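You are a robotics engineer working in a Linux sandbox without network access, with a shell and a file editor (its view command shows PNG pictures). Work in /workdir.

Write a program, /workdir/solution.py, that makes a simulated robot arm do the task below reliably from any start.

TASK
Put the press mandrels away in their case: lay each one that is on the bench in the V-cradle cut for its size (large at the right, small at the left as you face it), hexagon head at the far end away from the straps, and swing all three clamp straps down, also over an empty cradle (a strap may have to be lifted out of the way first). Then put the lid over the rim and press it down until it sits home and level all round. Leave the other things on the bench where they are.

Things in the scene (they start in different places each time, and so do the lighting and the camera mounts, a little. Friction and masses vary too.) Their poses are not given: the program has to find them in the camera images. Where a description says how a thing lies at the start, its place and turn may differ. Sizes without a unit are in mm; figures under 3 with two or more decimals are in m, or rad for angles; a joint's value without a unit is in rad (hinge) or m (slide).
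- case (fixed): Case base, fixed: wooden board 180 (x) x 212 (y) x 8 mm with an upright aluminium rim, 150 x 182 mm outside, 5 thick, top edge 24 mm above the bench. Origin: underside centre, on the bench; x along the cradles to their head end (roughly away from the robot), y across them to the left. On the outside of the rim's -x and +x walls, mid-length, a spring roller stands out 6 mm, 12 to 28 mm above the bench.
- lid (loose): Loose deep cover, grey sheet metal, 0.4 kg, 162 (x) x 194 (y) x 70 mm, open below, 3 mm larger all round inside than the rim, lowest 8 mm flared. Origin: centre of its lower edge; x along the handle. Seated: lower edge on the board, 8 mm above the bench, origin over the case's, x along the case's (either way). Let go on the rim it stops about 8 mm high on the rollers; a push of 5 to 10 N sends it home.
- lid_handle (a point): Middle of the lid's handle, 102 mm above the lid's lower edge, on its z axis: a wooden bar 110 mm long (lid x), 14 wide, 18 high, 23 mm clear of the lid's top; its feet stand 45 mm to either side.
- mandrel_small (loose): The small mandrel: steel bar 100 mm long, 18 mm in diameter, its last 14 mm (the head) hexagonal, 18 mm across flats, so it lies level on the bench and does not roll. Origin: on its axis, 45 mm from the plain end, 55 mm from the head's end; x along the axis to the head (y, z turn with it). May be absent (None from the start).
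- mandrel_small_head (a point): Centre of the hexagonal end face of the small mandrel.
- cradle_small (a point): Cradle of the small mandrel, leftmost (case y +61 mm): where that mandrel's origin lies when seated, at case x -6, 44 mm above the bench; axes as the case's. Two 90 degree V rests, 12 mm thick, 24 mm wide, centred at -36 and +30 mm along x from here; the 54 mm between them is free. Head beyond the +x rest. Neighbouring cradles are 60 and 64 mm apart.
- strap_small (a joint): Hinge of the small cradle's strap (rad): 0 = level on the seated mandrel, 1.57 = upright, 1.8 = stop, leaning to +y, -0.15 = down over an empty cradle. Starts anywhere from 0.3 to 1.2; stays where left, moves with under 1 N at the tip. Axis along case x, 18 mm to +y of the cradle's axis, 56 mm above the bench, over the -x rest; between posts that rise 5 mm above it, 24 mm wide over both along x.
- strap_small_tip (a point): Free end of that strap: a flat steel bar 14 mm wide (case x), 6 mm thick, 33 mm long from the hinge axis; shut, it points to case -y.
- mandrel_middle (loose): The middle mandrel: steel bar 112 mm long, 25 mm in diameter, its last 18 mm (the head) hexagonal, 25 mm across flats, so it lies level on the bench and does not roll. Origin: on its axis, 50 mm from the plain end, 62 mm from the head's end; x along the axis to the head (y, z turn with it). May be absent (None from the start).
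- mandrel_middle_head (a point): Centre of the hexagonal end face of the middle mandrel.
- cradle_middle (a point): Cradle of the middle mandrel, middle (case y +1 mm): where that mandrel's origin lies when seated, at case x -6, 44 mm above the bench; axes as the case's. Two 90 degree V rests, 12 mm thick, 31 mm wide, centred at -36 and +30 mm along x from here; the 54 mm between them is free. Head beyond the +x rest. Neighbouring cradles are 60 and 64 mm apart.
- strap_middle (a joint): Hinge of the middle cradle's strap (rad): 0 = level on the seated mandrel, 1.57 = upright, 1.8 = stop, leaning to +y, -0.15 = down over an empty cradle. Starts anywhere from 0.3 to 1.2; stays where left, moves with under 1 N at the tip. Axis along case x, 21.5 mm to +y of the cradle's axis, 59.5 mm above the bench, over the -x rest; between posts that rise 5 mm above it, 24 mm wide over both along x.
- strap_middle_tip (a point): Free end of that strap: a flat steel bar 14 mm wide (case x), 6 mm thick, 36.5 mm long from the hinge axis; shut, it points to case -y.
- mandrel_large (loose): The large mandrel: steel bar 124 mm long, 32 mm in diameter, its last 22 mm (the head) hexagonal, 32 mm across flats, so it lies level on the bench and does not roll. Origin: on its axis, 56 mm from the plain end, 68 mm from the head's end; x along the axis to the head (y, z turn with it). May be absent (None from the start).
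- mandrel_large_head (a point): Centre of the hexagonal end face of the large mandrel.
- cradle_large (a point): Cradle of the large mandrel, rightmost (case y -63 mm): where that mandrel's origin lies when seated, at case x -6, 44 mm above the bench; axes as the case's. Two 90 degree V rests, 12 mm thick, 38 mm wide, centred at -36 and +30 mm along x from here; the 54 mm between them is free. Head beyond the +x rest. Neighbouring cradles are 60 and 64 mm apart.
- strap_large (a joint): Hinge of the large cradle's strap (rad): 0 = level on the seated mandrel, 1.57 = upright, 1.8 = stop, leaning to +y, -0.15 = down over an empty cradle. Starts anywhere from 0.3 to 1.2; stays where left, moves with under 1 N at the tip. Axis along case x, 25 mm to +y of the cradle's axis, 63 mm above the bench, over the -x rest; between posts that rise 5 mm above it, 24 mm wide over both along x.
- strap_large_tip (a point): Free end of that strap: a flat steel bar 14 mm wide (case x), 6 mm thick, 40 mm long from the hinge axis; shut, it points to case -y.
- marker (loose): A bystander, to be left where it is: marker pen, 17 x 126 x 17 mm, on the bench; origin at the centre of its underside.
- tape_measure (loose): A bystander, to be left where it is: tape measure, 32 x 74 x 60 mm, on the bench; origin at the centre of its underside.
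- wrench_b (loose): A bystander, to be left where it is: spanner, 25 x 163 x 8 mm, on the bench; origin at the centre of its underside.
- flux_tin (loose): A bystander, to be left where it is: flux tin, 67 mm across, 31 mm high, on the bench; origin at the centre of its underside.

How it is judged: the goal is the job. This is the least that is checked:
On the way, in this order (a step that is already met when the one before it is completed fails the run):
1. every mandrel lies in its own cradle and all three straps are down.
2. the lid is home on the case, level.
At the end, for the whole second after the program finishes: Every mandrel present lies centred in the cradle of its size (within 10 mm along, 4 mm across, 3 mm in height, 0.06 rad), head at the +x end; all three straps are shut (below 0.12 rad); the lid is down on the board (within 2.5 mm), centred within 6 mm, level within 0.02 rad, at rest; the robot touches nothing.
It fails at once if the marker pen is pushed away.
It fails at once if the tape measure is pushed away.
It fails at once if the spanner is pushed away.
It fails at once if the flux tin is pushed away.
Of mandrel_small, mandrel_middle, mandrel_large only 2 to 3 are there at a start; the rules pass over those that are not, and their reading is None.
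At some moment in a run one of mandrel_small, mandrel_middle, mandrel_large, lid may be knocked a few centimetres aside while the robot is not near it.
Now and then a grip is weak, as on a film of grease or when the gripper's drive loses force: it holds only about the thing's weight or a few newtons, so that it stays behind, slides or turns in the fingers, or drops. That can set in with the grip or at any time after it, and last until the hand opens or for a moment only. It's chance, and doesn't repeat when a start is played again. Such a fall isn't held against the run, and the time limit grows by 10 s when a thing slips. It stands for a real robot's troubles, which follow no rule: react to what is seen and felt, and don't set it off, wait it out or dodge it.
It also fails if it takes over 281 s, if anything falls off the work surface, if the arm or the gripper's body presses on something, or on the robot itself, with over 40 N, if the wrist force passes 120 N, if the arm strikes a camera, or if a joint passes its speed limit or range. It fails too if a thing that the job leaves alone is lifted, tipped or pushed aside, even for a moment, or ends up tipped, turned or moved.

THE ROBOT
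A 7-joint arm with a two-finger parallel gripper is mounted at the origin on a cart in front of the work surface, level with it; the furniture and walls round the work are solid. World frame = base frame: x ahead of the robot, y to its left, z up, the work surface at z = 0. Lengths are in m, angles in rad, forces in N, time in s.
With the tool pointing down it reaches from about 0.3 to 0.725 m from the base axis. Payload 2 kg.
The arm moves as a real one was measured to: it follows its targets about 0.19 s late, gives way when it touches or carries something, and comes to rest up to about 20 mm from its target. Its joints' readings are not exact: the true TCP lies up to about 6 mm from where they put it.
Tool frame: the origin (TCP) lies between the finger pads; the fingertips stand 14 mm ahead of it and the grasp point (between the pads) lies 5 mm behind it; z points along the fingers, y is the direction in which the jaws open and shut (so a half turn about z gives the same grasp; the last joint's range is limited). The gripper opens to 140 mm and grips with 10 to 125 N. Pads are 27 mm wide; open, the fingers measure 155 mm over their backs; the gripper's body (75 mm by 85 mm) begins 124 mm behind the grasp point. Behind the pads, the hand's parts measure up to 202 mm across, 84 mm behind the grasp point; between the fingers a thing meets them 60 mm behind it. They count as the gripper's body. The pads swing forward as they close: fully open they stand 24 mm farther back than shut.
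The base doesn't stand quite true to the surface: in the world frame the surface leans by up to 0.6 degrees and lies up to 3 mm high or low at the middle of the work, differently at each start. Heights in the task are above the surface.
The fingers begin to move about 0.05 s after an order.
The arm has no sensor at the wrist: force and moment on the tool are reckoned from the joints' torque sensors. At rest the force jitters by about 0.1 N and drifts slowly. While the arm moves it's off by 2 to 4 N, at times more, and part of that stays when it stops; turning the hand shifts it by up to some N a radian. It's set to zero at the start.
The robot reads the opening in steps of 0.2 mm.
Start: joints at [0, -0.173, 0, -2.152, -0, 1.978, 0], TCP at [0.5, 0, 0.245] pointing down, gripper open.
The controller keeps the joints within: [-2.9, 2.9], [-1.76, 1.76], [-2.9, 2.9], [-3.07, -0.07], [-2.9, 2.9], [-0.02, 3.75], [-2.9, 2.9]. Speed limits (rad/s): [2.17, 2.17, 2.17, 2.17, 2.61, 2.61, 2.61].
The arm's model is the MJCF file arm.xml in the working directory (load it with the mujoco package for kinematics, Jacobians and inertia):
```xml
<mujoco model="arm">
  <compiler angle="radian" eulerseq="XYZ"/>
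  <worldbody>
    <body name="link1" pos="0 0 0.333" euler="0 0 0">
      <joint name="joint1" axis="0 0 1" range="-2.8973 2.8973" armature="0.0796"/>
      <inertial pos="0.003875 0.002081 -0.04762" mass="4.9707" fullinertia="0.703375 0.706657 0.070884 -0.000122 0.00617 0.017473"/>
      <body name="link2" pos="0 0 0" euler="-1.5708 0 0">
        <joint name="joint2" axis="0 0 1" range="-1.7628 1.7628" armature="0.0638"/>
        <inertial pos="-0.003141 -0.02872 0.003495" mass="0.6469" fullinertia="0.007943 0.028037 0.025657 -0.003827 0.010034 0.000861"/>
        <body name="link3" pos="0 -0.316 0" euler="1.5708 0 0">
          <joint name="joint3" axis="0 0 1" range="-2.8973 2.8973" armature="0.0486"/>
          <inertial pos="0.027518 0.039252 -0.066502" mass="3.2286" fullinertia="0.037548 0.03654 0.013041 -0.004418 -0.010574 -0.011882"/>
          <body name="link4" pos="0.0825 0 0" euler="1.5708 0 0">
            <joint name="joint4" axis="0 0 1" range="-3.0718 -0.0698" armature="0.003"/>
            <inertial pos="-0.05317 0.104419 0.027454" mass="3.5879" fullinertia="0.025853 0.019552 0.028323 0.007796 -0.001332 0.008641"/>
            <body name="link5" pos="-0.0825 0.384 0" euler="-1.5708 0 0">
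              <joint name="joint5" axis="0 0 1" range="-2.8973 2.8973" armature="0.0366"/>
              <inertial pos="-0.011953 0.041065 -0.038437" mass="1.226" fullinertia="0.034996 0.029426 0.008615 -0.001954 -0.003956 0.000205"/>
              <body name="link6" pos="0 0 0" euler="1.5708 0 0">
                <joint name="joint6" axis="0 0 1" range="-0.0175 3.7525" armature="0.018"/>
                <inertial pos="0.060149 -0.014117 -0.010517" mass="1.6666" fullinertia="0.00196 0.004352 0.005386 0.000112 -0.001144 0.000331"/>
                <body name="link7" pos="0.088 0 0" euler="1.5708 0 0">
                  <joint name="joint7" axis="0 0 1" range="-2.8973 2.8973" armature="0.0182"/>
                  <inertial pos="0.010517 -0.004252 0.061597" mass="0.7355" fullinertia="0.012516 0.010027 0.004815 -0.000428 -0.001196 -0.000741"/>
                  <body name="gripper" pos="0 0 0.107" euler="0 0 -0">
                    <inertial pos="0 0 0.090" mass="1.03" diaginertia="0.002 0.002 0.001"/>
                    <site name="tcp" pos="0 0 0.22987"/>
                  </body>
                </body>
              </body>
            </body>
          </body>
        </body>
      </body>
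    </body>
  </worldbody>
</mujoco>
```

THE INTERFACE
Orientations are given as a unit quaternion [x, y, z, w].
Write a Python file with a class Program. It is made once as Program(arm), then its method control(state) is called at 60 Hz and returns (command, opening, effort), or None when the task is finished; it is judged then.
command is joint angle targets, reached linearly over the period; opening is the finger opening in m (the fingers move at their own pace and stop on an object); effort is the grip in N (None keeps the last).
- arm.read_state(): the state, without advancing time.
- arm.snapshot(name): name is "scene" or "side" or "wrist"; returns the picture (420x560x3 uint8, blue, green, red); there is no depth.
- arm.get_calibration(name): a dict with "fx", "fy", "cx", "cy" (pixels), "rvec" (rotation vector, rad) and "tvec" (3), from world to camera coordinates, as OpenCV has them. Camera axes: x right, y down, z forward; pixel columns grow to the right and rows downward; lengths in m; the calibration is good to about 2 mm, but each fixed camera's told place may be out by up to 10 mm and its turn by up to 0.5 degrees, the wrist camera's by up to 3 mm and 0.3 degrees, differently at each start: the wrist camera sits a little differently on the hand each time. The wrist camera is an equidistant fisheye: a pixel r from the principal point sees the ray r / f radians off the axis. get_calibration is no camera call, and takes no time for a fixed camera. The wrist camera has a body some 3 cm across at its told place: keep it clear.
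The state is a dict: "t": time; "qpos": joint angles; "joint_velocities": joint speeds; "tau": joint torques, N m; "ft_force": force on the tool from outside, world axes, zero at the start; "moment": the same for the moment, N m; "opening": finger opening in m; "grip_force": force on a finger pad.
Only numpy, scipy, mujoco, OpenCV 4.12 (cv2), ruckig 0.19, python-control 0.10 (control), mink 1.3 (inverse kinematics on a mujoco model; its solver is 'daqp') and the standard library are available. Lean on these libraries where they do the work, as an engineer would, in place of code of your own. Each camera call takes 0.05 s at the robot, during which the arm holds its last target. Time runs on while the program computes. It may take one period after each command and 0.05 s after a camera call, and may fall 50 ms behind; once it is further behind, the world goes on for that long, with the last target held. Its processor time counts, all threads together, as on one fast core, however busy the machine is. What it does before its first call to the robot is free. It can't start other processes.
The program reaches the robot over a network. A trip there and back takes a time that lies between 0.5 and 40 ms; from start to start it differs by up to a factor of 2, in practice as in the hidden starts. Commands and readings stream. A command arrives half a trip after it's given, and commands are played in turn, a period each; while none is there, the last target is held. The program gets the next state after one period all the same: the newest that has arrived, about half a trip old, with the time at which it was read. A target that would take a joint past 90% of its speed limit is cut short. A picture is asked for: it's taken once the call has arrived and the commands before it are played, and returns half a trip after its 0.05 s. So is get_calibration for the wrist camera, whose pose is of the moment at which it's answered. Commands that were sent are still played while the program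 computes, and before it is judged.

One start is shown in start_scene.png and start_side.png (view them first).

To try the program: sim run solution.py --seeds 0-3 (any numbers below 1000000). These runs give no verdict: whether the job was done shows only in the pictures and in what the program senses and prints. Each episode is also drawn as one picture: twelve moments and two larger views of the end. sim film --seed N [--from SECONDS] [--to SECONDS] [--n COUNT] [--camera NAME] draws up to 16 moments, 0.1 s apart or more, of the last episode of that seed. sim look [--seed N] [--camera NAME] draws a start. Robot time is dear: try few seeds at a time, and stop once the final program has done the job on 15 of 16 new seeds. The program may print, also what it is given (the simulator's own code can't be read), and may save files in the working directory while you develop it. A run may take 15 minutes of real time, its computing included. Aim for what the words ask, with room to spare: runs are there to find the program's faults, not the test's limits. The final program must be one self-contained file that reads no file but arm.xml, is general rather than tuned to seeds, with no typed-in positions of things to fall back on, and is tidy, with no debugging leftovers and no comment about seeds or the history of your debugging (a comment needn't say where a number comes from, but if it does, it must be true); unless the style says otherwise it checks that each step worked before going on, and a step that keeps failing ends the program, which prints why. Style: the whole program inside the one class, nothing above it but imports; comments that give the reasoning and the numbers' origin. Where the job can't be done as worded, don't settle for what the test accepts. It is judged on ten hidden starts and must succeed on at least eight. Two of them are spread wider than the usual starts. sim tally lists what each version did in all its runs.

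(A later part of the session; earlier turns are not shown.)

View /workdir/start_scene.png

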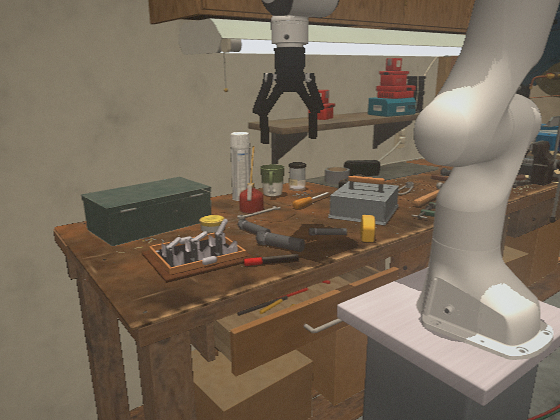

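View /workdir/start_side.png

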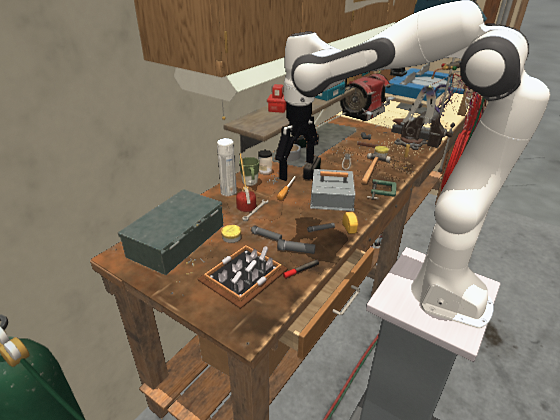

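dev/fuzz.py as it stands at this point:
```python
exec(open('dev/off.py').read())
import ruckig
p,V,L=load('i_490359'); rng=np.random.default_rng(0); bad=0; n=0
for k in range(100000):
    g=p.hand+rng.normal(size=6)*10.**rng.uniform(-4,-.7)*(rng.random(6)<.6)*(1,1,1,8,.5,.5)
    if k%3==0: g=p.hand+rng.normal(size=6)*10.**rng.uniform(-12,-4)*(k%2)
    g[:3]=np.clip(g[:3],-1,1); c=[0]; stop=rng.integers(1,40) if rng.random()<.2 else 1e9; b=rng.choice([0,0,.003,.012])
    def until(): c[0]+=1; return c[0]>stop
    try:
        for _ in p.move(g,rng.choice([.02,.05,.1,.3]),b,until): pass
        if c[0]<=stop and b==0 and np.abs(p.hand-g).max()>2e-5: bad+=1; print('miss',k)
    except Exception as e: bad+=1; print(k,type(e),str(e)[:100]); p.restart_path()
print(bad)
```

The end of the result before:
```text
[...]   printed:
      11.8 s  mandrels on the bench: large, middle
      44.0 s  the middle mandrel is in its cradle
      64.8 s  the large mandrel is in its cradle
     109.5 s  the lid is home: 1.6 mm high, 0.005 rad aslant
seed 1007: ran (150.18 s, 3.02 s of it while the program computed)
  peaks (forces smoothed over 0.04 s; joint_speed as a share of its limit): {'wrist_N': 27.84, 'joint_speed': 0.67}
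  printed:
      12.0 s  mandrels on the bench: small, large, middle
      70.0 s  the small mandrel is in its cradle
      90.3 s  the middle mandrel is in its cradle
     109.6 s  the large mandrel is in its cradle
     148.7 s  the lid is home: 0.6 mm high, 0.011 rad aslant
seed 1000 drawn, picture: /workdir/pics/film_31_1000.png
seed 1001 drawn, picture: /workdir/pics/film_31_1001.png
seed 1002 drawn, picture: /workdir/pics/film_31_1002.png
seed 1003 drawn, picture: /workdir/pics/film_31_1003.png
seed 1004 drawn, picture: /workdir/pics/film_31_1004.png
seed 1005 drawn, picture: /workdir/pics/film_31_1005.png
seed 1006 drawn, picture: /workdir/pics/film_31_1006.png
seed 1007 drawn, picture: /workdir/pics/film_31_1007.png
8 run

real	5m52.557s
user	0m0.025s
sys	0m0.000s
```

```bash
cd /workdir; sed 's/\[:100\]/[:900]/; s/range(100000)/range(8000)/' dev/fuzz.py > dev/fuzz2.py; python dev/fuzz2.py | grep -v max_ | head -40; for s in 1000:107.5 1001:83 1002:92.5 1003:83 1004:92 1005:83.5 1006:85.5 1007:125.5; do t=${s#*:}; f=$(sim film --seed ${s%:*} --from $t --to $t --n 1 --camera wrist | sed 's/picture: //'); cp $f data/chk_${s%:*}.png; done; python -c "
import cv2,numpy as np
I=[cv2.imread(f'data/chk_{s}.png') for s in range(1000,1008)]; print(I[0].shape)
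I=[cv2.resize(i,(480,int(480*i.shape[0]/i.shape[1]))) for i in I]
E=[cv2.resize(cv2.imread(f'pics/film_31_{s}.png')[675:,600:][200:400,130:400],(480,356)) for s in range(1000,1008)]
cv2.imwrite('s.png',np.vstack([np.hstack(I[:4]),np.hstack(E[:4]),np.hstack(I[4:]),np.hstack(E[4:])]))"
```

View /workdir/s.png

```text
390 <class 'ruckig.RuckigError'> 
[ruckig] error in step 2 in dof: 5 for t sync: 0.000000 input: 
inp.synchronization = Synchronization.Phase
inp.current_position = [0.05844323263711435, 0.4709080006047766, -0.112791455930119, -2.118888483770342, -0.05603956217945352, -0.1787380524920283]
inp.current_velocity = [6.898228118487556e-18, -1.734723475976807e-18, 0, 2.265982540494704e-17, 0, 1.709756172855641e-17]
inp.current_acceleration = [0, 0, 0, 0, 0, -2.220446049250313e-16]
inp.target_position = [0.05844323263711435, 0.4709080006047766, -0.112791455930119, -2.118888483770342, -0.05603956217945352, -0.1787380524920283]
inp.target_velocity = [0, 0, 0, 0, 0, 0]
inp.target_acceleration = [0, 0, 0, 0, 0, 0]
inp.min_position = [-inf, -inf,
1638 <class 'ruckig.RuckigError'> 
[ruckig] error in step 2 in dof: 3 for t sync: 0.000000 input: 
inp.synchronization = Synchronization.Phase
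inp.current_position = [0.2653576155559827, 0.8721854888498036, 0.781222659265258, -7.144887992260064, 0.1782780331430985, 0.8736117536265426]
inp.current_velocity = [0, -1.084202172485504e-19, 0, 2.661658682950388e-17, 5.421010862427522e-20, -2.168404344971009e-19]
inp.current_acceleration = [0, 0, 0, -4.440892098500626e-16, 0, 0]
inp.target_position = [0.2653576155559827, 0.8721854888498036, 0.781222659265258, -7.144887992260064, 0.1782780331430985, 0.8736117536265426]
inp.target_velocity = [0, 0, 0, 0, 0, 0]
inp.target_acceleration = [0, 0, 0, 0, 0, 0]
inp.min_position = [-inf, -inf, -inf,
4593 <class 'ruckig.RuckigError'> 
[ruckig] error in step 2 in dof: 3 for t sync: 0.000000 input: 
inp.synchronization = Synchronization.Phase
inp.current_position = [-0.8998257732400526, 0.08934238494622458, -0.08663718931402867, 16.60399705419012, 1.458511765152689, 0.03959575579911825]
inp.current_velocity = [0, -2.775557561562891e-17, 0, 1.379607232191315e-16, 0, 6.938893903907228e-18]
inp.current_acceleration = [0, 0, 0, -4.440892098500626e-16, 0, 0]
inp.target_position = [-0.8998257732400526, 0.08934238494622458, -0.08663718931402867, 16.60399705419012, 1.458511765152689, 0.03959575579911825]
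inp.target_velocity = [0, 0, 0, 0, 0, 0]
inp.target_acceleration = [0, 0, 0, 0, 0, 0]
inp.min_position = [-inf, -inf, -inf, -inf, -inf, 
3
(450, 1200, 3)
```

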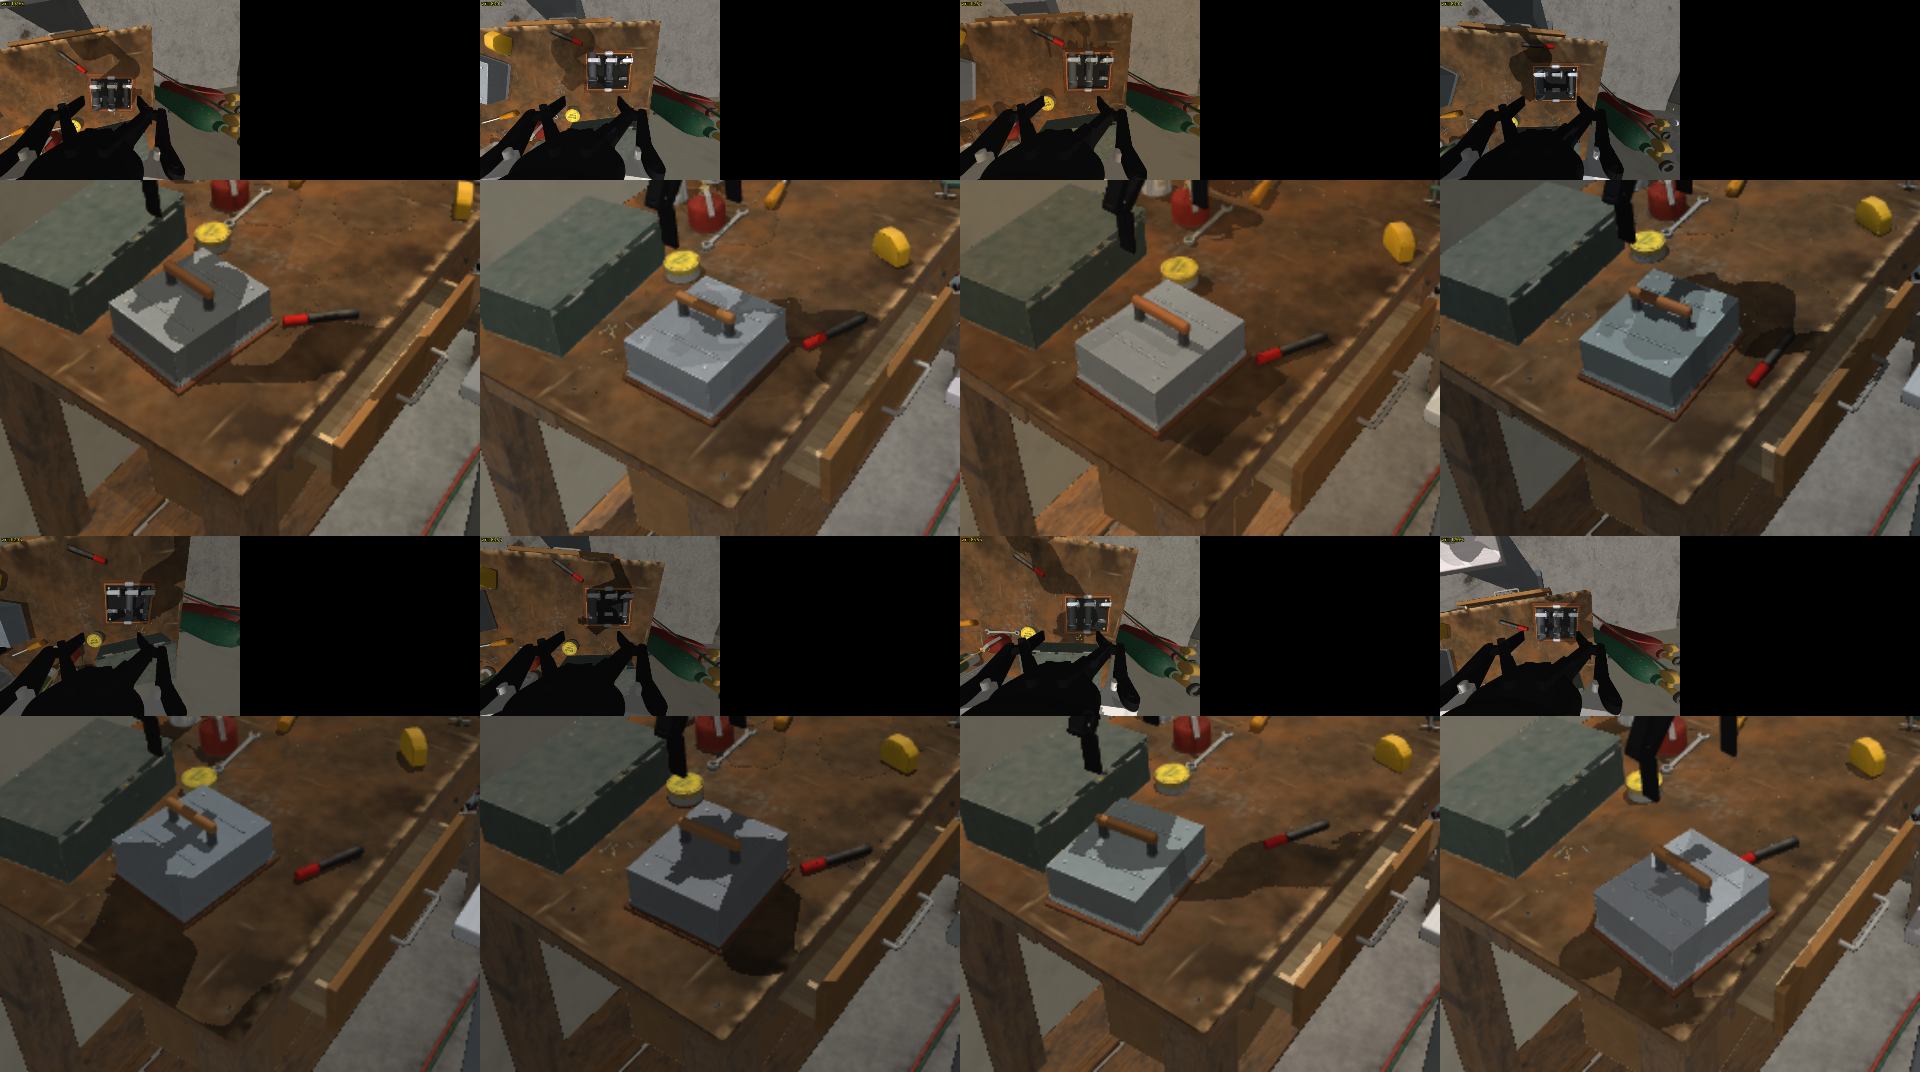

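```bash
cd /workdir && grep -n "ruckig\|self.path" solution.py; cat dev/fuzz.py; sed -n "$(grep -n 'def move' solution.py | head -1 | cut -d: -f1),+75p" solution.py
```

```text
9:import ruckig
81:        self.otg = ruckig.Ruckig(6, self.DT)
82:        self.path, self.path_out = ruckig.InputParameter(6), ruckig.OutputParameter(6)
83:        self.path.synchronization = ruckig.Synchronization.Phase
234:        self.path.current_position = self.hand.tolist()
235:        self.path.current_velocity = self.path.current_acceleration = [0.0] * 6
295:        self.path.control_interface = ruckig.ControlInterface.Position
296:        # Steps of rounding-error size can defeat ruckig's synchronisation of the axes.
297:        self.path.target_position = np.where(np.abs(goal - self.hand) < 1e-5, self.hand, goal).tolist()
298:        self.path.max_velocity = [speed] * 3 + [1.3, 0.6, 0.6]
299:        self.path.max_acceleration = [0.8] * 3 + [3.5, 1.5, 1.5]
300:        self.path.max_jerk = [5.0] * 3 + [20.0, 8.0, 8.0]
305:                self.path.control_interface = ruckig.ControlInterface.Velocity
306:            result = self.otg.update(self.path, self.path_out)
307:            self.path_out.pass_to_input(self.path)
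308:            self.hand = np.array(self.path_out.new_position)
311:            if result != ruckig.Result.Working or near:
exec(open('dev/off.py').read())
import ruckig
p,V,L=load('i_490359'); rng=np.random.default_rng(0); bad=0; n=0
for k in range(100000):
    g=p.hand+rng.normal(size=6)*10.**rng.uniform(-4,-.7)*(rng.random(6)<.6)*(1,1,1,8,.5,.5)
    if k%3==0: g=p.hand+rng.normal(size=6)*10.**rng.uniform(-12,-4)*(k%2)
    g[:3]=np.clip(g[:3],-1,1); c=[0]; stop=rng.integers(1,40) if rng.random()<.2 else 1e9; b=rng.choice([0,0,.003,.012])
    def until(): c[0]+=1; return c[0]>stop
    try:
        for _ in p.move(g,rng.choice([.02,.05,.1,.3]),b,until): pass
        if c[0]<=stop and b==0 and np.abs(p.hand-g).max()>2e-5: bad+=1; print('miss',k)
    except Exception as e: bad+=1; print(k,type(e),str(e)[:100]); p.restart_path()
print(bad)
    def move(self, goal, speed=0.3, blend=0.0, until=None):
        """Straight line to `goal`. Returns early within `blend` of it, so that the next move
        rounds the corner. Brakes and returns True as soon as `until()` holds."""
        self.path.control_interface = ruckig.ControlInterface.Position
        # Steps of rounding-error size can defeat ruckig's synchronisation of the axes.
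        self.path.target_position = np.where(np.abs(goal - self.hand) < 1e-5, self.hand, goal).tolist()
        self.path.max_velocity = [speed] * 3 + [1.3, 0.6, 0.6]
        self.path.max_acceleration = [0.8] * 3 + [3.5, 1.5, 1.5]
        self.path.max_jerk = [5.0] * 3 + [20.0, 8.0, 8.0]
        stopped = False
        while True:
            if until and not stopped and until():
                stopped = True
                self.path.control_interface = ruckig.ControlInterface.Velocity
            result = self.otg.update(self.path, self.path_out)
            self.path_out.pass_to_input(self.path)
            self.hand = np.array(self.path_out.new_position)
            yield
            near = not stopped and np.linalg.norm(self.hand[:3] - goal[:3]) < blend
            if result != ruckig.Result.Working or near:
                return stopped

    def travel(self, goal, until=None):
        """Up to a safe height, then across to `goal`, which must be at such a height."""
        if not 0.27 < np.hypot(*goal[:2]) < self.REACH:
            raise RuntimeError(f"({goal[0]:.2f}, {goal[1]:.2f}) is out of reach")
        if self.hand[2] < self.TRAVEL_Z - 0.01:
            if (yield from self.move(self.above(self.hand, self.TRAVEL_Z), blend=0.012, until=until)):
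                return True
        # Between two safe poses the wrist could still cut the cabinet's corner.
        line = [self.hand + s * (goal - self.hand) for s in np.linspace(0.05, 0.95, 19)]
        worst = max(line, key=self.overreach)
        if self.overreach(worst) > 0.003:
            via = worst - [self.overreach(worst), 0, 0, 0, 0, 0]
            if (yield from self.move(via, blend=0.02, until=until)):
                return True
        return (yield from self.move(goal, until=until))

    def settle(self, tolerance=0.001):
        yield from self.wait(0.15)
        for _ in range(90):
            near = np.linalg.norm(self.tool()[:3, 3] - self.hand[:3]) < tolerance
            if near and np.abs(self.state["joint_velocities"]).max() < 0.006:
                return
            yield

    def force(self):
        return np.mean(self.forces, axis=0)

    def feel(self, goal, limit, speed=0.02, until=None):
        """Move compliantly until the force against the hand has grown by `limit`; says if so."""
        back = -self.hand_matrix(self.hand)[:3, 2]
        free = self.force()
        self.touching = True
        return (yield from self.move(goal, speed, until=lambda: (
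            (self.force() - free) @ back > limit or (until is not None and until()))))

    def ease_off(self, gap):
        """Take the pressure off a contact and stand `gap` above where it was met."""
        yield from self.wait(0.1)
        goal = self.hand.copy()
        goal[2] = self.tool()[2, 3] + gap
        yield from self.move(goal, 0.05)
        yield from self.wait(0.15)

    def fingers(self, opening, effort=None, speed=0.25):
        """Set the opening and wait until the fingers have come to rest."""
        self.effort = effort or self.effort
        start = self.state["opening"]
        for self.opening in np.linspace(start, opening, int(abs(opening - start) / speed / self.DT) + 2)[1:]:
            yield
        seen = deque(maxlen=12)
        for _ in range(150):
            seen.append(self.state["opening"])
            if abs(seen[-1] - opening) < 0.001 or (len(seen) == seen.maxlen and np.ptp(seen) < 3e-4):
                return
```

```bash
cd /workdir && python - <<'E'
s=open('solution.py').read()
s=s.replace("""        # Steps of rounding-error size can defeat ruckig's synchronisation of the axes.
        self.path.target_position = np.where(np.abs(goal - self.hand) < 1e-5, self.hand, goal).tolist()
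""","""        # Steps and speeds of rounding-error size can defeat ruckig's synchronisation of the axes.
        self.path.target_position = np.where(np.abs(goal - self.hand) < 1e-5, self.hand, goal).tolist()
        self.path.current_velocity = np.round(self.path.current_velocity, 8).tolist()
        self.path.current_acceleration = np.round(self.path.current_acceleration, 8).tolist()
""")
open('solution.py','w').write(s)
E
time python dev/fuzz.py | tail
```

```text
0

real	0m12.005s
user	0m12.431s
sys	0m0.148s
```

```bash
cd /workdir && for s in 1 2 3; do sed "s/default_rng(0)/default_rng($s)/" dev/fuzz.py > /tmp/f$s.py; python /tmp/f$s.py | tail -3 & done; wait
```

```bash
cd /workdir && cat solution.py
```

```text
0
0
0
```

```text
from collections import deque
from itertools import product
from types import SimpleNamespace

import cv2
import mink
import mujoco
import numpy as np
import ruckig
from scipy.optimize import least_squares
from scipy.spatial import KDTree


class Program:
    """Stows the mandrels, shuts the straps and seats the lid.

    The job is a generator that yields once per control period. All seeing is done with the
    wrist camera, by fitting the outlines of the known shapes to its pictures. Poses of things
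    are 4x4 matrices; a pose of the hand is (x, y, z, yaw, tilt about x, tilt about y).
    Lengths are in m, angles in rad, forces in N.
    """

    DT, TIME_LIMIT = 1 / 60, 281

    # ---- The things, from the task's description. A mandrel's frame is at mid-length here;
    # `middle` is how far that lies from the task's origin. Weights are those of solid steel.
    MANDRELS = {
        "small": SimpleNamespace(radius=0.009, length=0.100, head=0.014, middle=0.005,
                                 cradle_y=0.061, rest_width=0.024, weight=2.0),
        "middle": SimpleNamespace(radius=0.0125, length=0.112, head=0.018, middle=0.006,
                                  cradle_y=0.001, rest_width=0.031, weight=4.3),
        "large": SimpleNamespace(radius=0.016, length=0.124, head=0.022, middle=0.006,
                                 cradle_y=-0.063, rest_width=0.038, weight=7.8),
    }
    SEAT_X, SEAT_Z = -0.006, 0.044
    REST_X = (-0.042, 0.024)            # the straps are over the first
    RIM_INSIDE, RIM_TOP, BOARD_TOP = (0.070, 0.086), 0.024, 0.008
    LID_HALF, LID_TOP, HANDLE_Z, LID_WEIGHT = (0.081, 0.097), 0.070, 0.102, 3.9
    HANDLE_WIDTH = STRAP_WIDTH = 0.014
    FLOOR_TOP, LID_FLARE = 0.009, 0.0035  # not given: the case's dark lining, and the lid's lip
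    STRAP_OPEN = 1.68                   # between upright and the stop
    STRAP_SEEN_DOWN = 0.35              # from above, shut straps read up to 0.23; touch is finer
    STRAP_CLEAR = 1.48                  # from here up the tip is 2 mm or more off a mandrel's way down

    # ---- The hand.
    TIP, PAD_HALF, FINGER, WIDE = 0.014, 0.0135, 0.0075, 0.140      # from the task's description
    GRIP = 70.0                         # at which the opening reads about 5 mm under the true width
    LAST_JOINT = 2.81                   # its range of 2.9, less room for tracking errors

    # ---- The arm, in round numbers that match its logged free motion: an impedance on the joints
    # plus one on the flange, Coulomb friction, a steady sag, and some 6 periods of dead time.
    # Joint 5's are a guess. Friction and bias are only starting values, refined while running.
    JOINT_K = np.array([40., 30, 50, 25, 35, 25, 10])
    JOINT_D = np.array([4., 6, 5, 5, 3, 2, 1])
    FLANGE_K, FLANGE_D = np.repeat([400., 15], 3), np.repeat([37., 2], 3)
    FRICTION = np.array([1.0, 1.15, 0.7, 0.92, 0.7, 0.72, 0.5])
    BIAS, SAG, DEAD_TIME = np.array([-0.3, -0.1, 0.4, -0.3, 0, -0.32, 0]), 3.2, 6

    # ---- The room. A cabinet and its lamp hang over the bench. Triangulation with the fixed
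    # cameras puts their corner near (0.64, 0.16, 0.50); the keep-out begins short of that. The
    # wrist ends some 0.42 behind the TCP and is some 45 mm in radius, to which 15 mm are added.
    CABINET, WRIST_BACK, WRIST_RADIUS = (0.62, 0.17, 0.465), 0.42, 0.06
    BENCH = (0.29, 0.73, -0.52, 0.52)   # the part within reach: x from, to, y from, to
    REACH, EASY_REACH = 0.78, 0.72      # the elbow is straight at 0.79 at the travel height
    TRAVEL_Z = 0.14                     # fingertips clear the lid's handle and upright straps

    # ---- Colour, as log(red / blue), which shadows hardly change. Over some forty lightings
    # steel, lid and lining stayed below 0.22, and nearly all of the wood above 0.42.
    GREY, WOOD = 0.30, 0.42
    CELL = 0.0025                       # pixel size of the plan views
    PROPPED = (0.005, 0.005, 0.008, 1e-6, 0.1, 0.05)    # doubt in the pose of a mandrel not lying flat

    def __init__(self, arm):
        self.arm = arm
        self.model = mujoco.MjModel.from_xml_path("arm.xml")
        self.data = mujoco.MjData(self.model)
        self.ik = mink.Configuration(self.model)
        self.ik_tool = mink.FrameTask("tcp", "site", position_cost=1.0, orientation_cost=0.3)
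        self.ik_elbow = mink.PostureTask(self.model, cost=[0, 0, 1.0, 0, 0, 0, 0])
        self.ik_elbow.set_target(np.zeros(7))
        self.otg = ruckig.Ruckig(6, self.DT)
        self.path, self.path_out = ruckig.InputParameter(6), ruckig.OutputParameter(6)
        self.path.synchronization = ruckig.Synchronization.Phase

        self.state = arm.read_state()
        self.lens = arm.get_calibration("wrist")
        self.joint_offset = np.zeros(7)
        q = np.array(self.state["qpos"])
        told = self.frame(np.ravel(self.lens["tvec"]), np.ravel(self.lens["rvec"]))
        self.mount = np.linalg.inv(told @ self.fk(q))

        self.refs = deque([q] * (self.DEAD_TIME + 1), maxlen=self.DEAD_TIME + 1)
        self.sent = deque([q] * self.DEAD_TIME, maxlen=self.DEAD_TIME)
        self.forces = deque([np.zeros(3)], maxlen=5)
        self.bias, self.friction = self.BIAS.copy(), self.FRICTION.copy()
        self.heading, self.last_speed = np.zeros(7), np.zeros(7)
        self.load, self.touching = 0.0, False
        self.opening, self.effort = self.WIDE, 40.0
        self.restart_path()

        self.case, self.lid = np.eye(4), None
        self.mandrels, self.seated, self.straps = {}, set(), {}
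        self.clutter, self.snags = None, []
        self.grip_width, self.last_hold, self.parking = 0.0, None, None
        self.contents_checked, self.alarms = True, 0
        self.job = self.run()

    def control(self, state):
        self.state = state
        self.forces.append(np.array(state["ft_force"]))
        try:
            next(self.job)
        except StopIteration:
            return None
        except RuntimeError as why:
            self.say(f"giving up: {why}")
            return None
        return self.servo(), self.opening, self.effort

    def say(self, text):
        print(f"{self.state['t']:6.1f} s  {text}")

    # ================================================================== geometry

    @staticmethod
    def frame(position=(0, 0, 0), rotvec=(0, 0, 0)):
        pose = np.eye(4)
        pose[:3, :3] = cv2.Rodrigues(np.array(rotvec, float))[0]
        pose[:3, 3] = position
        return pose

    @staticmethod
    def apply(pose, points):
        return np.asarray(points) @ pose[:3, :3].T + pose[:3, 3]

    @staticmethod
    def wrap(angle, period=2 * np.pi):
        return (angle + period / 2) % period - period / 2

    @staticmethod
    def yaw_of(pose):
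        return np.arctan2(pose[1, 0], pose[0, 0])

    @staticmethod
    def box(xs, ys, zs):
        return np.array(list(product(xs, ys, zs)), float)

    def bench_z(self, x, y):
        """Height of the bench, which is the plane that the case stands on."""
        normal, origin = self.case[:3, 2], self.case[:3, 3]
        return origin[2] - (normal[0] * (x - origin[0]) + normal[1] * (y - origin[1])) / normal[2]

    def on_bench(self, x, y, height, yaw):
        pose = self.case @ self.frame(rotvec=(0, 0, yaw - self.yaw_of(self.case)))
        pose[:3, 3] = x, y, self.bench_z(x, y) + height
        return pose

    def seat(self, name):
        m = self.MANDRELS[name]
        return self.case @ self.frame((self.SEAT_X + m.middle, m.cradle_y, self.SEAT_Z))

    def hinge(self, name):
        """A strap's hinge in the case's frame, and its length; both grow with the radius."""
        m = self.MANDRELS[name]
        axis = (self.REST_X[0], m.cradle_y + m.radius + 0.009, self.SEAT_Z + m.radius + 0.003)
        return np.array(axis), m.radius + 0.024

    def strap_frame(self, name, angle):
        """The strap lies along this frame's -y."""
        return self.case @ self.frame(self.hinge(name)[0], (-angle, 0, 0))

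    def tip_reach(self, opening):
        """Fingertips ahead of the TCP: the pads swing back on a 0.1 m link as they open."""
        return self.TIP - 0.1 + np.sqrt(0.1 ** 2 - (opening / 2 - 0.0045) ** 2)

    def fk(self, q, offset=None):
        self.data.qpos[:] = q + (self.joint_offset if offset is None else offset)
        mujoco.mj_kinematics(self.model, self.data)
        pose = np.eye(4)
        pose[:3, :3], pose[:3, 3] = self.data.site_xmat[0].reshape(3, 3), self.data.site_xpos[0]
        return pose

    def tool(self):
        return self.fk(self.state["qpos"])

    def hand_matrix(self, hand):
        return (self.frame(hand[:3], (hand[4], hand[5], 0)) @ self.frame(rotvec=(0, 0, hand[3]))
                @ np.diag([1.0, -1, -1, 1]))

    def hand_pose(self, tool):
        """Inverse of hand_matrix, with the yaw on the turn that the last joint can make."""
        axis = np.cross([0, 0, -1.0], tool[:3, 2])
        tilt = axis / np.sinc(np.arccos(np.clip(-tool[2, 2], -1, 1)) / np.pi)
        yaw = self.yaw_of(self.frame(rotvec=-tilt) @ tool)
        bearing = np.arctan2(tool[1, 3], tool[0, 3])
        return np.r_[tool[:3, 3], bearing + self.wrap(yaw - bearing), tilt[:2]]

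    def hand_at(self, pose, point=(0, 0, 0), turn=0.0):
        """The hand pointing down a thing's z axis, TCP at `point` of the thing's frame."""
        return self.hand_pose(pose @ self.frame(point, (0, 0, turn)) @ np.diag([1.0, -1, -1, 1]))

    def inverse(self, hand, q, steps):
        """Joint readings that put the hand at a pose, starting from `q`, with the elbow upright."""
        self.ik.update(q + self.joint_offset)
        self.ik_tool.set_target(mink.SE3.from_matrix(self.hand_matrix(hand)))
        for _ in range(steps):
            step = mink.solve_ik(self.ik, [self.ik_tool, self.ik_elbow], 1.0, "daqp", 1e-9, limits=[])
            self.ik.integrate_inplace(step, 1.0)
        return self.ik.q - self.joint_offset

    def can_turn_to(self, hand):
        bearing = np.arctan2(hand[1], hand[0])
        pointing_down = np.array([bearing, 0.2, 0, -2.2, 0, 2.4, bearing - hand[3]])
        return abs(self.inverse(hand, pointing_down, 8)[6]) < self.LAST_JOINT

    def overreach(self, hand):
        """How far the wrist would be inside the margin kept to the cabinet."""
        wrist = self.apply(self.hand_matrix(hand), (0, 0, -self.WRIST_BACK))
        beside = max(0.0, wrist[1] - self.CABINET[1])
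        if beside > self.WRIST_RADIUS or wrist[2] < self.CABINET[2]:
            return 0.0
        return max(0.0, wrist[0] + np.sqrt(self.WRIST_RADIUS ** 2 - beside ** 2) - self.CABINET[0])

    def above(self, hand, z):
        """The hand raised to height z, leaning back as far as the cabinet demands."""
        raised = np.r_[hand[:2], z, hand[3:]]
        raised[5] -= self.overreach(raised) / self.WRIST_BACK
        return raised

    # ================================================================== motion

    def restart_path(self):
        self.hand = self.hand_pose(self.fk(self.refs[-1]))
        self.path.current_position = self.hand.tolist()
        self.path.current_velocity = self.path.current_acceleration = [0.0] * 6

    def servo(self):
        """Joint targets that make the soft, sticky arm follow `self.hand`.

        The target leads the reference by the deflection that yields the torque needed for
        damping, inertia, load and friction. Bias and friction are learnt while a joint slides
        slowly. In contact nothing is learnt or corrected, so that the arm stays compliant.
        """
        self.refs.append(self.inverse(self.hand, self.refs[-1], 2))
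        ref = self.refs[-1]
        ref_speed = (ref - self.refs[-2]) / self.DT
        ref_accel = (ref - 2 * self.refs[-2] + self.refs[-3]) / self.DT ** 2

        self.data.qpos[:] = ref
        mujoco.mj_forward(self.model, self.data)
        jac = np.zeros((6, 7))
        mujoco.mj_jacBody(self.model, self.data, jac[:3], jac[3:], self.model.body("gripper").id)
        stiffness = np.diag(self.JOINT_K) + jac.T * self.FLANGE_K @ jac
        damping = np.diag(self.JOINT_D) + jac.T * self.FLANGE_D @ jac
        weight = jac[2] * (self.SAG + self.load)

        def inertia(accel):
            torque = np.zeros(7)
            mujoco.mj_mulM(self.model, self.data, torque, accel)
            return torque

        q, speed = np.array(self.state["qpos"]), np.array(self.state["joint_velocities"])
        error = self.refs[0] - q
        # `heading` is the side of the friction band that each joint is driven to. It follows
        # the reference's direction, and crosses over when a stuck joint has overshot.
        self.heading += ref_speed * self.DT / 5e-4
        if not self.touching:
            miss = error - np.clip(error, -3e-4, 3e-4)
            self.heading += np.clip(4000 * miss, -10, 10) * self.DT
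            sliding = np.abs(speed) > 0.004
            surplus = (stiffness @ (self.sent[0] - q) - damping @ speed - weight - self.bias
                       - inertia((speed - self.last_speed) / self.DT) - self.friction * np.sign(speed))
            # At speed the uncertain dead time swamps this estimate, so it counts for less.
            surplus *= sliding / (1 + (stiffness @ speed / 6) ** 2)
            stuck = ~sliding & (self.heading * np.sign(miss) >= 1)
            self.bias += 0.07 * surplus + stuck * 1.5 * np.diag(stiffness) * miss * self.DT
            self.friction = np.clip(self.friction + 0.02 * surplus * np.sign(speed),
                                    0.5 * self.FRICTION, 1.5 * self.FRICTION)
        self.heading = np.clip(self.heading, -1, 1)
        self.last_speed = speed

        torque = (damping @ ref_speed + inertia(ref_accel) + weight + self.bias
                  + 0.93 * self.friction * self.heading)
        target = ref + np.linalg.solve(stiffness, torque) + 0.3 * error
        self.sent.append(np.clip(target, *(self.model.jnt_range + (0.01, -0.01)).T))
        return self.sent[-1]

    def wait(self, seconds):
        for _ in range(round(seconds / self.DT)):
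            yield

    def move(self, goal, speed=0.3, blend=0.0, until=None):
        """Straight line to `goal`. Returns early within `blend` of it, so that the next move
        rounds the corner. Brakes and returns True as soon as `until()` holds."""
        self.path.control_interface = ruckig.ControlInterface.Position
        # Steps and speeds of rounding-error size can defeat ruckig's synchronisation of the axes.
        self.path.target_position = np.where(np.abs(goal - self.hand) < 1e-5, self.hand, goal).tolist()
        self.path.current_velocity = np.round(self.path.current_velocity, 8).tolist()
        self.path.current_acceleration = np.round(self.path.current_acceleration, 8).tolist()
        self.path.max_velocity = [speed] * 3 + [1.3, 0.6, 0.6]
        self.path.max_acceleration = [0.8] * 3 + [3.5, 1.5, 1.5]
        self.path.max_jerk = [5.0] * 3 + [20.0, 8.0, 8.0]
        stopped = False
        while True:
            if until and not stopped and until():
< truncated lines 306-1124 >
...pose, quality = self.fit([view], expected, self.mandrel_outline(name),
                                 (0.01, 0.001, 0.001, 1e-6, 0.02, 0.005), (8, 4, 3), name)
        if quality < 0.45 and not self.lost():
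            self.say(f"the {name} mandrel has turned in the fingers")
            return None
        # One view tells a slide along the bar to about 3 mm, but little about height and pitch.
        slide = (np.linalg.inv(expected) @ pose)[0, 3]
        return held @ self.frame((slide, 0, 0)) if abs(slide) > 0.004 else held

    def hand_for_cradle(self, name, held):
        """Where the hand seats a mandrel, or None if it cannot with this hold.

        The rests begin 30 mm behind the task's origin of the seat and 24 mm ahead of it. The
        mandrel goes up to 3 mm off its seat to keep the pads 6 mm from both (4 mm will do),
        and a little to the right, away from the hinge posts.
        """
        if held is None or abs(held[2, 0]) > 0.2:
            return None
        pads = self.MANDRELS[name].middle + np.linalg.inv(held)[0, 3]
        shift = np.clip(np.clip(pads, -0.0105, 0.0045) - pads, -0.003, 0.003)
        seat = self.seat(name) @ self.frame((shift, -0.0005, 0), (np.pi * (held[2, 2] > 0), 0, 0))
        hand = self.hand_pose(seat @ np.linalg.inv(held))
        return hand if -0.0125 < pads + shift < 0.0065 and self.can_turn_to(hand) else None

    def hand_for_bench(self, name):
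        """The hand over the emptiest place in the middle of the bench, to lay a mandrel along y."""
        tree = KDTree(np.vstack([self.clutter, self.known_obstacles(name)])[:, :2])
        spots = self.box(np.arange(0.38, 0.55, 0.01), np.arange(-0.16, 0.17, 0.01), [0])[:, :2]
        room = np.min([tree.query(spots + (0, y))[0] for y in np.linspace(-0.06, 0.06, 7)], axis=0)
        x, y = spots[room.argmax()]
        return self.hand_at(self.on_bench(x, y, self.TIP, np.pi / 2))

    def carry_mandrel(self, name, held):
        """Takes a gripped mandrel to its cradle or, if this hold will not do for that, lays it
        on the bench for a new grasp. Returns False if it is lost on the way."""
        m = self.MANDRELS[name]
        if (yield from self.lift(m.weight, self.TRAVEL_Z)):
            return False
        held = yield from self.check_hold(name, held)
        goal = self.hand_for_cradle(name, held) if self.straps[name] >= self.STRAP_CLEAR else None
        if goal is not None:
            # The second look is taken just over the cradle, where a fall does least harm.
            if ((yield from self.travel(self.above(goal, self.TRAVEL_Z), self.lost))
                    or (yield from self.move(goal + (0, 0, 0.02, 0, 0, 0), 0.12, until=self.lost))):
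                return False
            goal = self.hand_for_cradle(name, (yield from self.check_hold(name, held)))
        if goal is not None:
            self.mandrels[name], careful = self.seat(name), 0.014
        else:
            # A mandrel that has turned may hang down by half its length.
            goal, careful = self.hand_for_bench(name), 0.06
            self.mandrels[name] = self.hand_matrix(goal) @ self.frame(rotvec=(np.pi, 0, 0))
            if (yield from self.travel(self.above(goal, self.TRAVEL_Z), self.lost)):
                return False
        if (yield from self.move(goal + (0, 0, careful, 0, 0, 0), 0.1, until=self.lost)):
            return False
        yield from self.settle()
        yield from self.feel(goal - (0, 0, 0.025, 0, 0, 0), m.weight + 2.5, until=self.lost)
        if self.lost():
            return False
        yield from self.release(2 * m.radius + 0.014, self.TRAVEL_Z)
        return True

    def stow_mandrel(self, name):
        views = yield from self.locate_mandrel(name)
        from_case = self.near_case(self.mandrels[name], 0.06)
        held = yield from self.pick_mandrel(name, views)
        if held is not None and not (yield from self.carry_mandrel(name, held)):
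            self.mandrels[name] = yield from self.note_drop(f"{name} mandrel", held, self.TRAVEL_Z)
        if from_case or self.near_case(self.mandrels[name], 0.1):
            yield from self.inspect_case()

    def stow_mandrels(self):
        tries = dict.fromkeys(self.MANDRELS, 0)
        while todo := [name for name in self.MANDRELS if name in self.mandrels and name not in self.seated]:
            # One that has fallen into the case is in the way of everything else. Otherwise
            # the far cradle comes first, so that nothing is carried over a seated mandrel.
            strays = [name for name in todo if self.near_case(self.mandrels[name], 0.03)]
            name = min(strays, key=tries.get) if strays else todo[0]
            tries[name] += 1
            if tries[name] > 7:
                raise RuntimeError(f"the {name} mandrel will not go into its cradle")
            if not strays:
                yield from self.open_straps(todo)
            yield from self.stow_mandrel(name)
            if name in self.seated:
                self.say(f"the {name} mandrel is in its cradle")

    def fill_case(self):
        """Every mandrel in its cradle and all straps down, as seen in one and the same look."""
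        for _ in range(3):
            yield from self.stow_mandrels()
            if len(self.mandrels) < len(self.MANDRELS):
                # A mandrel may really be absent, or it may have been missed: look from elsewhere.
                overview = yield from self.survey((-0.11, 0.13), 0.2)
                self.mandrels = self.find_mandrels(overview, self.BENCH) | self.mandrels
                yield from self.stow_mandrels()
            if len(self.mandrels) < 2:
                raise RuntimeError("fewer than two mandrels can be found")
            yield from self.shut_straps()
            if self.seated == set(self.mandrels):
                return
        raise RuntimeError("the mandrels do not stay in their cradles")

    # ================================================================== lid

    def locate_lid(self):
        """A close look at the lid. Its x is taken the way that is nearer to the case's."""
        def forward(pose):
            backward = abs(self.wrap(self.yaw_of(pose) - self.yaw_of(self.case))) > np.pi / 2
            return pose @ self.frame(rotvec=(0, 0, np.pi * backward))

        for _ in range(4):
            if self.lid is None:
                self.lid = self.find_lid((yield from self.survey()), self.BENCH)
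            if self.lid is not None:
                last = forward(self.lid)
                views = yield from self.look_from(last, self.yaw_of(last), ((-0.02, 0.07), (-0.05, -0.02)), 0.22)
                self.lid = self.find_lid(views, self.around(last, 0.25))
            if self.lid is not None and np.linalg.norm(self.lid[:2, 3] - last[:2, 3]) < 0.08:
                self.lid = forward(self.lid)
                return
        raise RuntimeError("the lid is nowhere to be seen with its handle up")

    def pick_lid(self):
        """Returns the lid's pose in the hand, or None if the grasp did not come off."""
        # The fingertips reach 13 mm below the bar and stay 10 mm off the lid's top. If the hand
        # will have to lean away from the cabinet over the case, it takes hold leaning.
        lean = self.overreach(self.hand_at(self.case, (0, 0, self.HANDLE_Z))) / self.WRIST_BACK
        grasp = self.hand_at(self.lid @ self.frame((0, 0, self.HANDLE_Z - 0.008), (0, -lean, 0)))
        grasp = self.above(grasp, grasp[2])
        start = self.hand_pose(self.hand_matrix(grasp) @ self.frame((0, 0, -0.045)))
        self.opening = 0.045
        yield from self.travel(self.above(start, max(start[2], 0.18)))
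        yield from self.move(self.above(start, start[2]), 0.15)
        yield from self.settle(0.002)
        yield from self.feel(grasp, 8, 0.05)
        yield from self.wait(0.2)
        if (yield from self.grip(self.HANDLE_WIDTH)):
            held = np.linalg.inv(self.tool()) @ self.lid
            # The pads centre the bar and square it up, leaving it only its pitch.
            handle = self.apply(held, (0, 0, self.HANDLE_Z)) * (1, 0, 1)
            return (self.frame(handle, (0, np.arctan2(-held[2, 0], held[0, 0]), 0))
                    @ self.frame(rotvec=(np.pi, 0, 0)) @ self.frame((0, 0, -self.HANDLE_Z)))
        self.say("no firm hold on the lid")
        yield from self.fingers(0.045, speed=0.05)
        yield from self.lift(0.0, 0.2)
        return None

    def hand_for_lid(self, held, goal, height):
        hand = self.hand_pose(goal @ self.frame((0, 0, height)) @ np.linalg.inv(held))
        return self.above(hand, hand[2])

    def carry_lid(self, held, goal):
        """Takes the gripped lid to 95 mm above `goal`, where its edge passes well over the hinge
        posts and the tape measure. Returns a picture from there, or None if the lid is lost."""
        hand = self.hand_for_lid(held, goal, 0.095)
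        if (yield from self.travel(hand, self.lost)):
            return None
        view = yield from self.look()
        return None if self.lost() else view

    def lower_lid(self, held, goal, push):
        """Lowers the lid onto `goal` and pushes. Returns False if it is lost on the way."""
        view = yield from self.carry_lid(held, goal)
        if view is None:
            return False
        # Only 3 mm are to spare round the rim, so go by how the lid now hangs in the fingers.
        pose, quality = self.fit([view], self.fk(view.q) @ held, self.lid_outline,
                                 (0.01, 0.002, 0.005, 0.01, 0.04, 0.01), (20, 8, 3))
        if quality > 0.4:
            held = np.linalg.inv(self.fk(view.q)) @ pose
        for height in (0.085, 0.03):
            if (yield from self.move(self.hand_for_lid(held, goal, height), 0.08, until=self.lost)):
                return False
        yield from self.settle()
        yield from self.feel(self.hand - (0, 0, 0.065, 0, 0, 0), self.LID_WEIGHT + push, until=self.lost)
        yield from self.wait(0.2)
        if self.lost():
            return False
        yield from self.release(0.045, 0.2)
        self.lid = goal
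        return True

    def contents_in_order(self, view):
        return (all(self.lies_home([view], name) for name in self.mandrels)
                and all(self.read_strap([view], name) < self.STRAP_SEEN_DOWN for name in self.MANDRELS))

    def move_lid(self, onto_case):
        """Puts the lid on the case or back at its place. Returns True if it was pushed onto the case."""
        held = yield from self.pick_lid()
        if held is None:
            return False
        # A lid that lay aslant on the case must rise further before its low edge is clear.
        clear = self.hand[2] + 0.1 + 0.08 * np.hypot(*self.lid[:2, 2]) - max(self.lid[2, 3], 0) / 2
        holding = not (yield from self.lift(self.LID_WEIGHT, clear))
        if holding and onto_case and self.alarms < 2:
            # Something may have been knocked while the hand was away. From beside the case the
            # camera sees past the lid's edge. After two alarms the close inspection alone counts.
            beside = self.case @ self.frame((-0.03, -0.245, 0.01))
            beside[0, 3] = min(beside[0, 3], self.CABINET[0] - self.WRIST_RADIUS)
            view = yield from self.carry_lid(held, beside)
            holding = view is not None
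            if holding and not self.contents_in_order(view):
                self.say("something in the case seems to have moved: putting the lid back")
                self.alarms, self.contents_checked, onto_case = self.alarms + 1, False, False
        # The push is twice the 10 N that the rollers may need.
        goal, push = (self.case @ self.frame((0, 0, self.BOARD_TOP)), 20) if onto_case else (self.parking, 2)
        if holding and (yield from self.lower_lid(held, goal, push)):
            return onto_case
        self.lid = yield from self.note_drop("lid", held, 0.22)
        # Falling from higher than the seats, its edge may have struck a mandrel.
        if self.near_case(self.lid, 0.1) and self.lid[2, 3] > self.SEAT_Z:
            self.contents_checked = False
        return False

    def press_lid(self):
        """Pushes on the handle with the shut fingers, towards its higher end."""
        rise = (np.linalg.inv(self.case) @ self.lid)[2, 0]
        top = (np.clip(rise, -0.04, 0.04), 0, self.HANDLE_Z + 0.009 + self.TIP)
        hand = self.hand_at(self.frame(self.apply(self.lid, top), (0, 0, self.yaw_of(self.lid))))
        self.opening = 0.0
        yield from self.travel(self.above(hand, 0.18))
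        yield from self.move(self.above(hand, hand[2] + 0.012), 0.1)
        yield from self.settle(0.002)
        yield from self.feel(self.hand - (0, 0, 0.06, 0, 0, 0), 22)
        yield from self.wait(0.2)
        yield from self.ease_off(0.002)
        yield from self.lift(0.0, 0.2)

    def close_case(self):
        pushes = 0
        for _ in range(10):
            yield from self.locate_lid()
            if self.parking is None:
                self.parking = self.on_bench(*self.lid[:2, 3], 0, self.yaw_of(self.lid))
            off = np.linalg.inv(self.case) @ self.lid
            height, tilt = off[2, 3] - self.BOARD_TOP, np.hypot(*off[:2, 2])
            over_rim = np.hypot(*off[:2, 3]) < 0.008 and abs(self.yaw_of(off)) < 0.07 and height < 0.016
            # Taking a fallen lid off to check under it needs some 55 s, which may not be left.
            may_stay = over_rim and (self.contents_checked or self.state["t"] > self.TIME_LIMIT - 70)
            # Caught on one roller the lid is 4 mm high and 0.05 rad aslant. After three firm
            # pushes, a reading that is out by no more than the camera's own error will do.
            slack = 1.5 if pushes >= 3 else 1.0
            if may_stay and pushes and height < 0.002 * slack and tilt < 0.016 * slack:
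                self.say(f"the lid is home: {1e3 * height:.1f} mm high, {tilt:.3f} rad aslant")
                return
            if may_stay and pushes < 4:
                pushes += 1
                yield from self.press_lid()
            elif self.near_case(self.lid, 0.11):
                # It has come down on the contents, or will not seat: take it off and look.
                pushes, self.contents_checked = 0, False
                yield from self.move_lid(onto_case=False)
            elif self.contents_checked:
                pushes = int((yield from self.move_lid(onto_case=True)))
            if not self.contents_checked and not self.near_case(self.lid, 0.11):
                yield from self.inspect_case()
                if self.seated != set(self.mandrels) or max(self.straps.values()) > self.STRAP_SEEN_DOWN:
                    yield from self.fill_case()
                self.contents_checked = True
        raise RuntimeError("the lid will not go home")

    def run(self):
        yield from self.learn_scene()
        yield from self.fill_case()
        yield from self.close_case()
```

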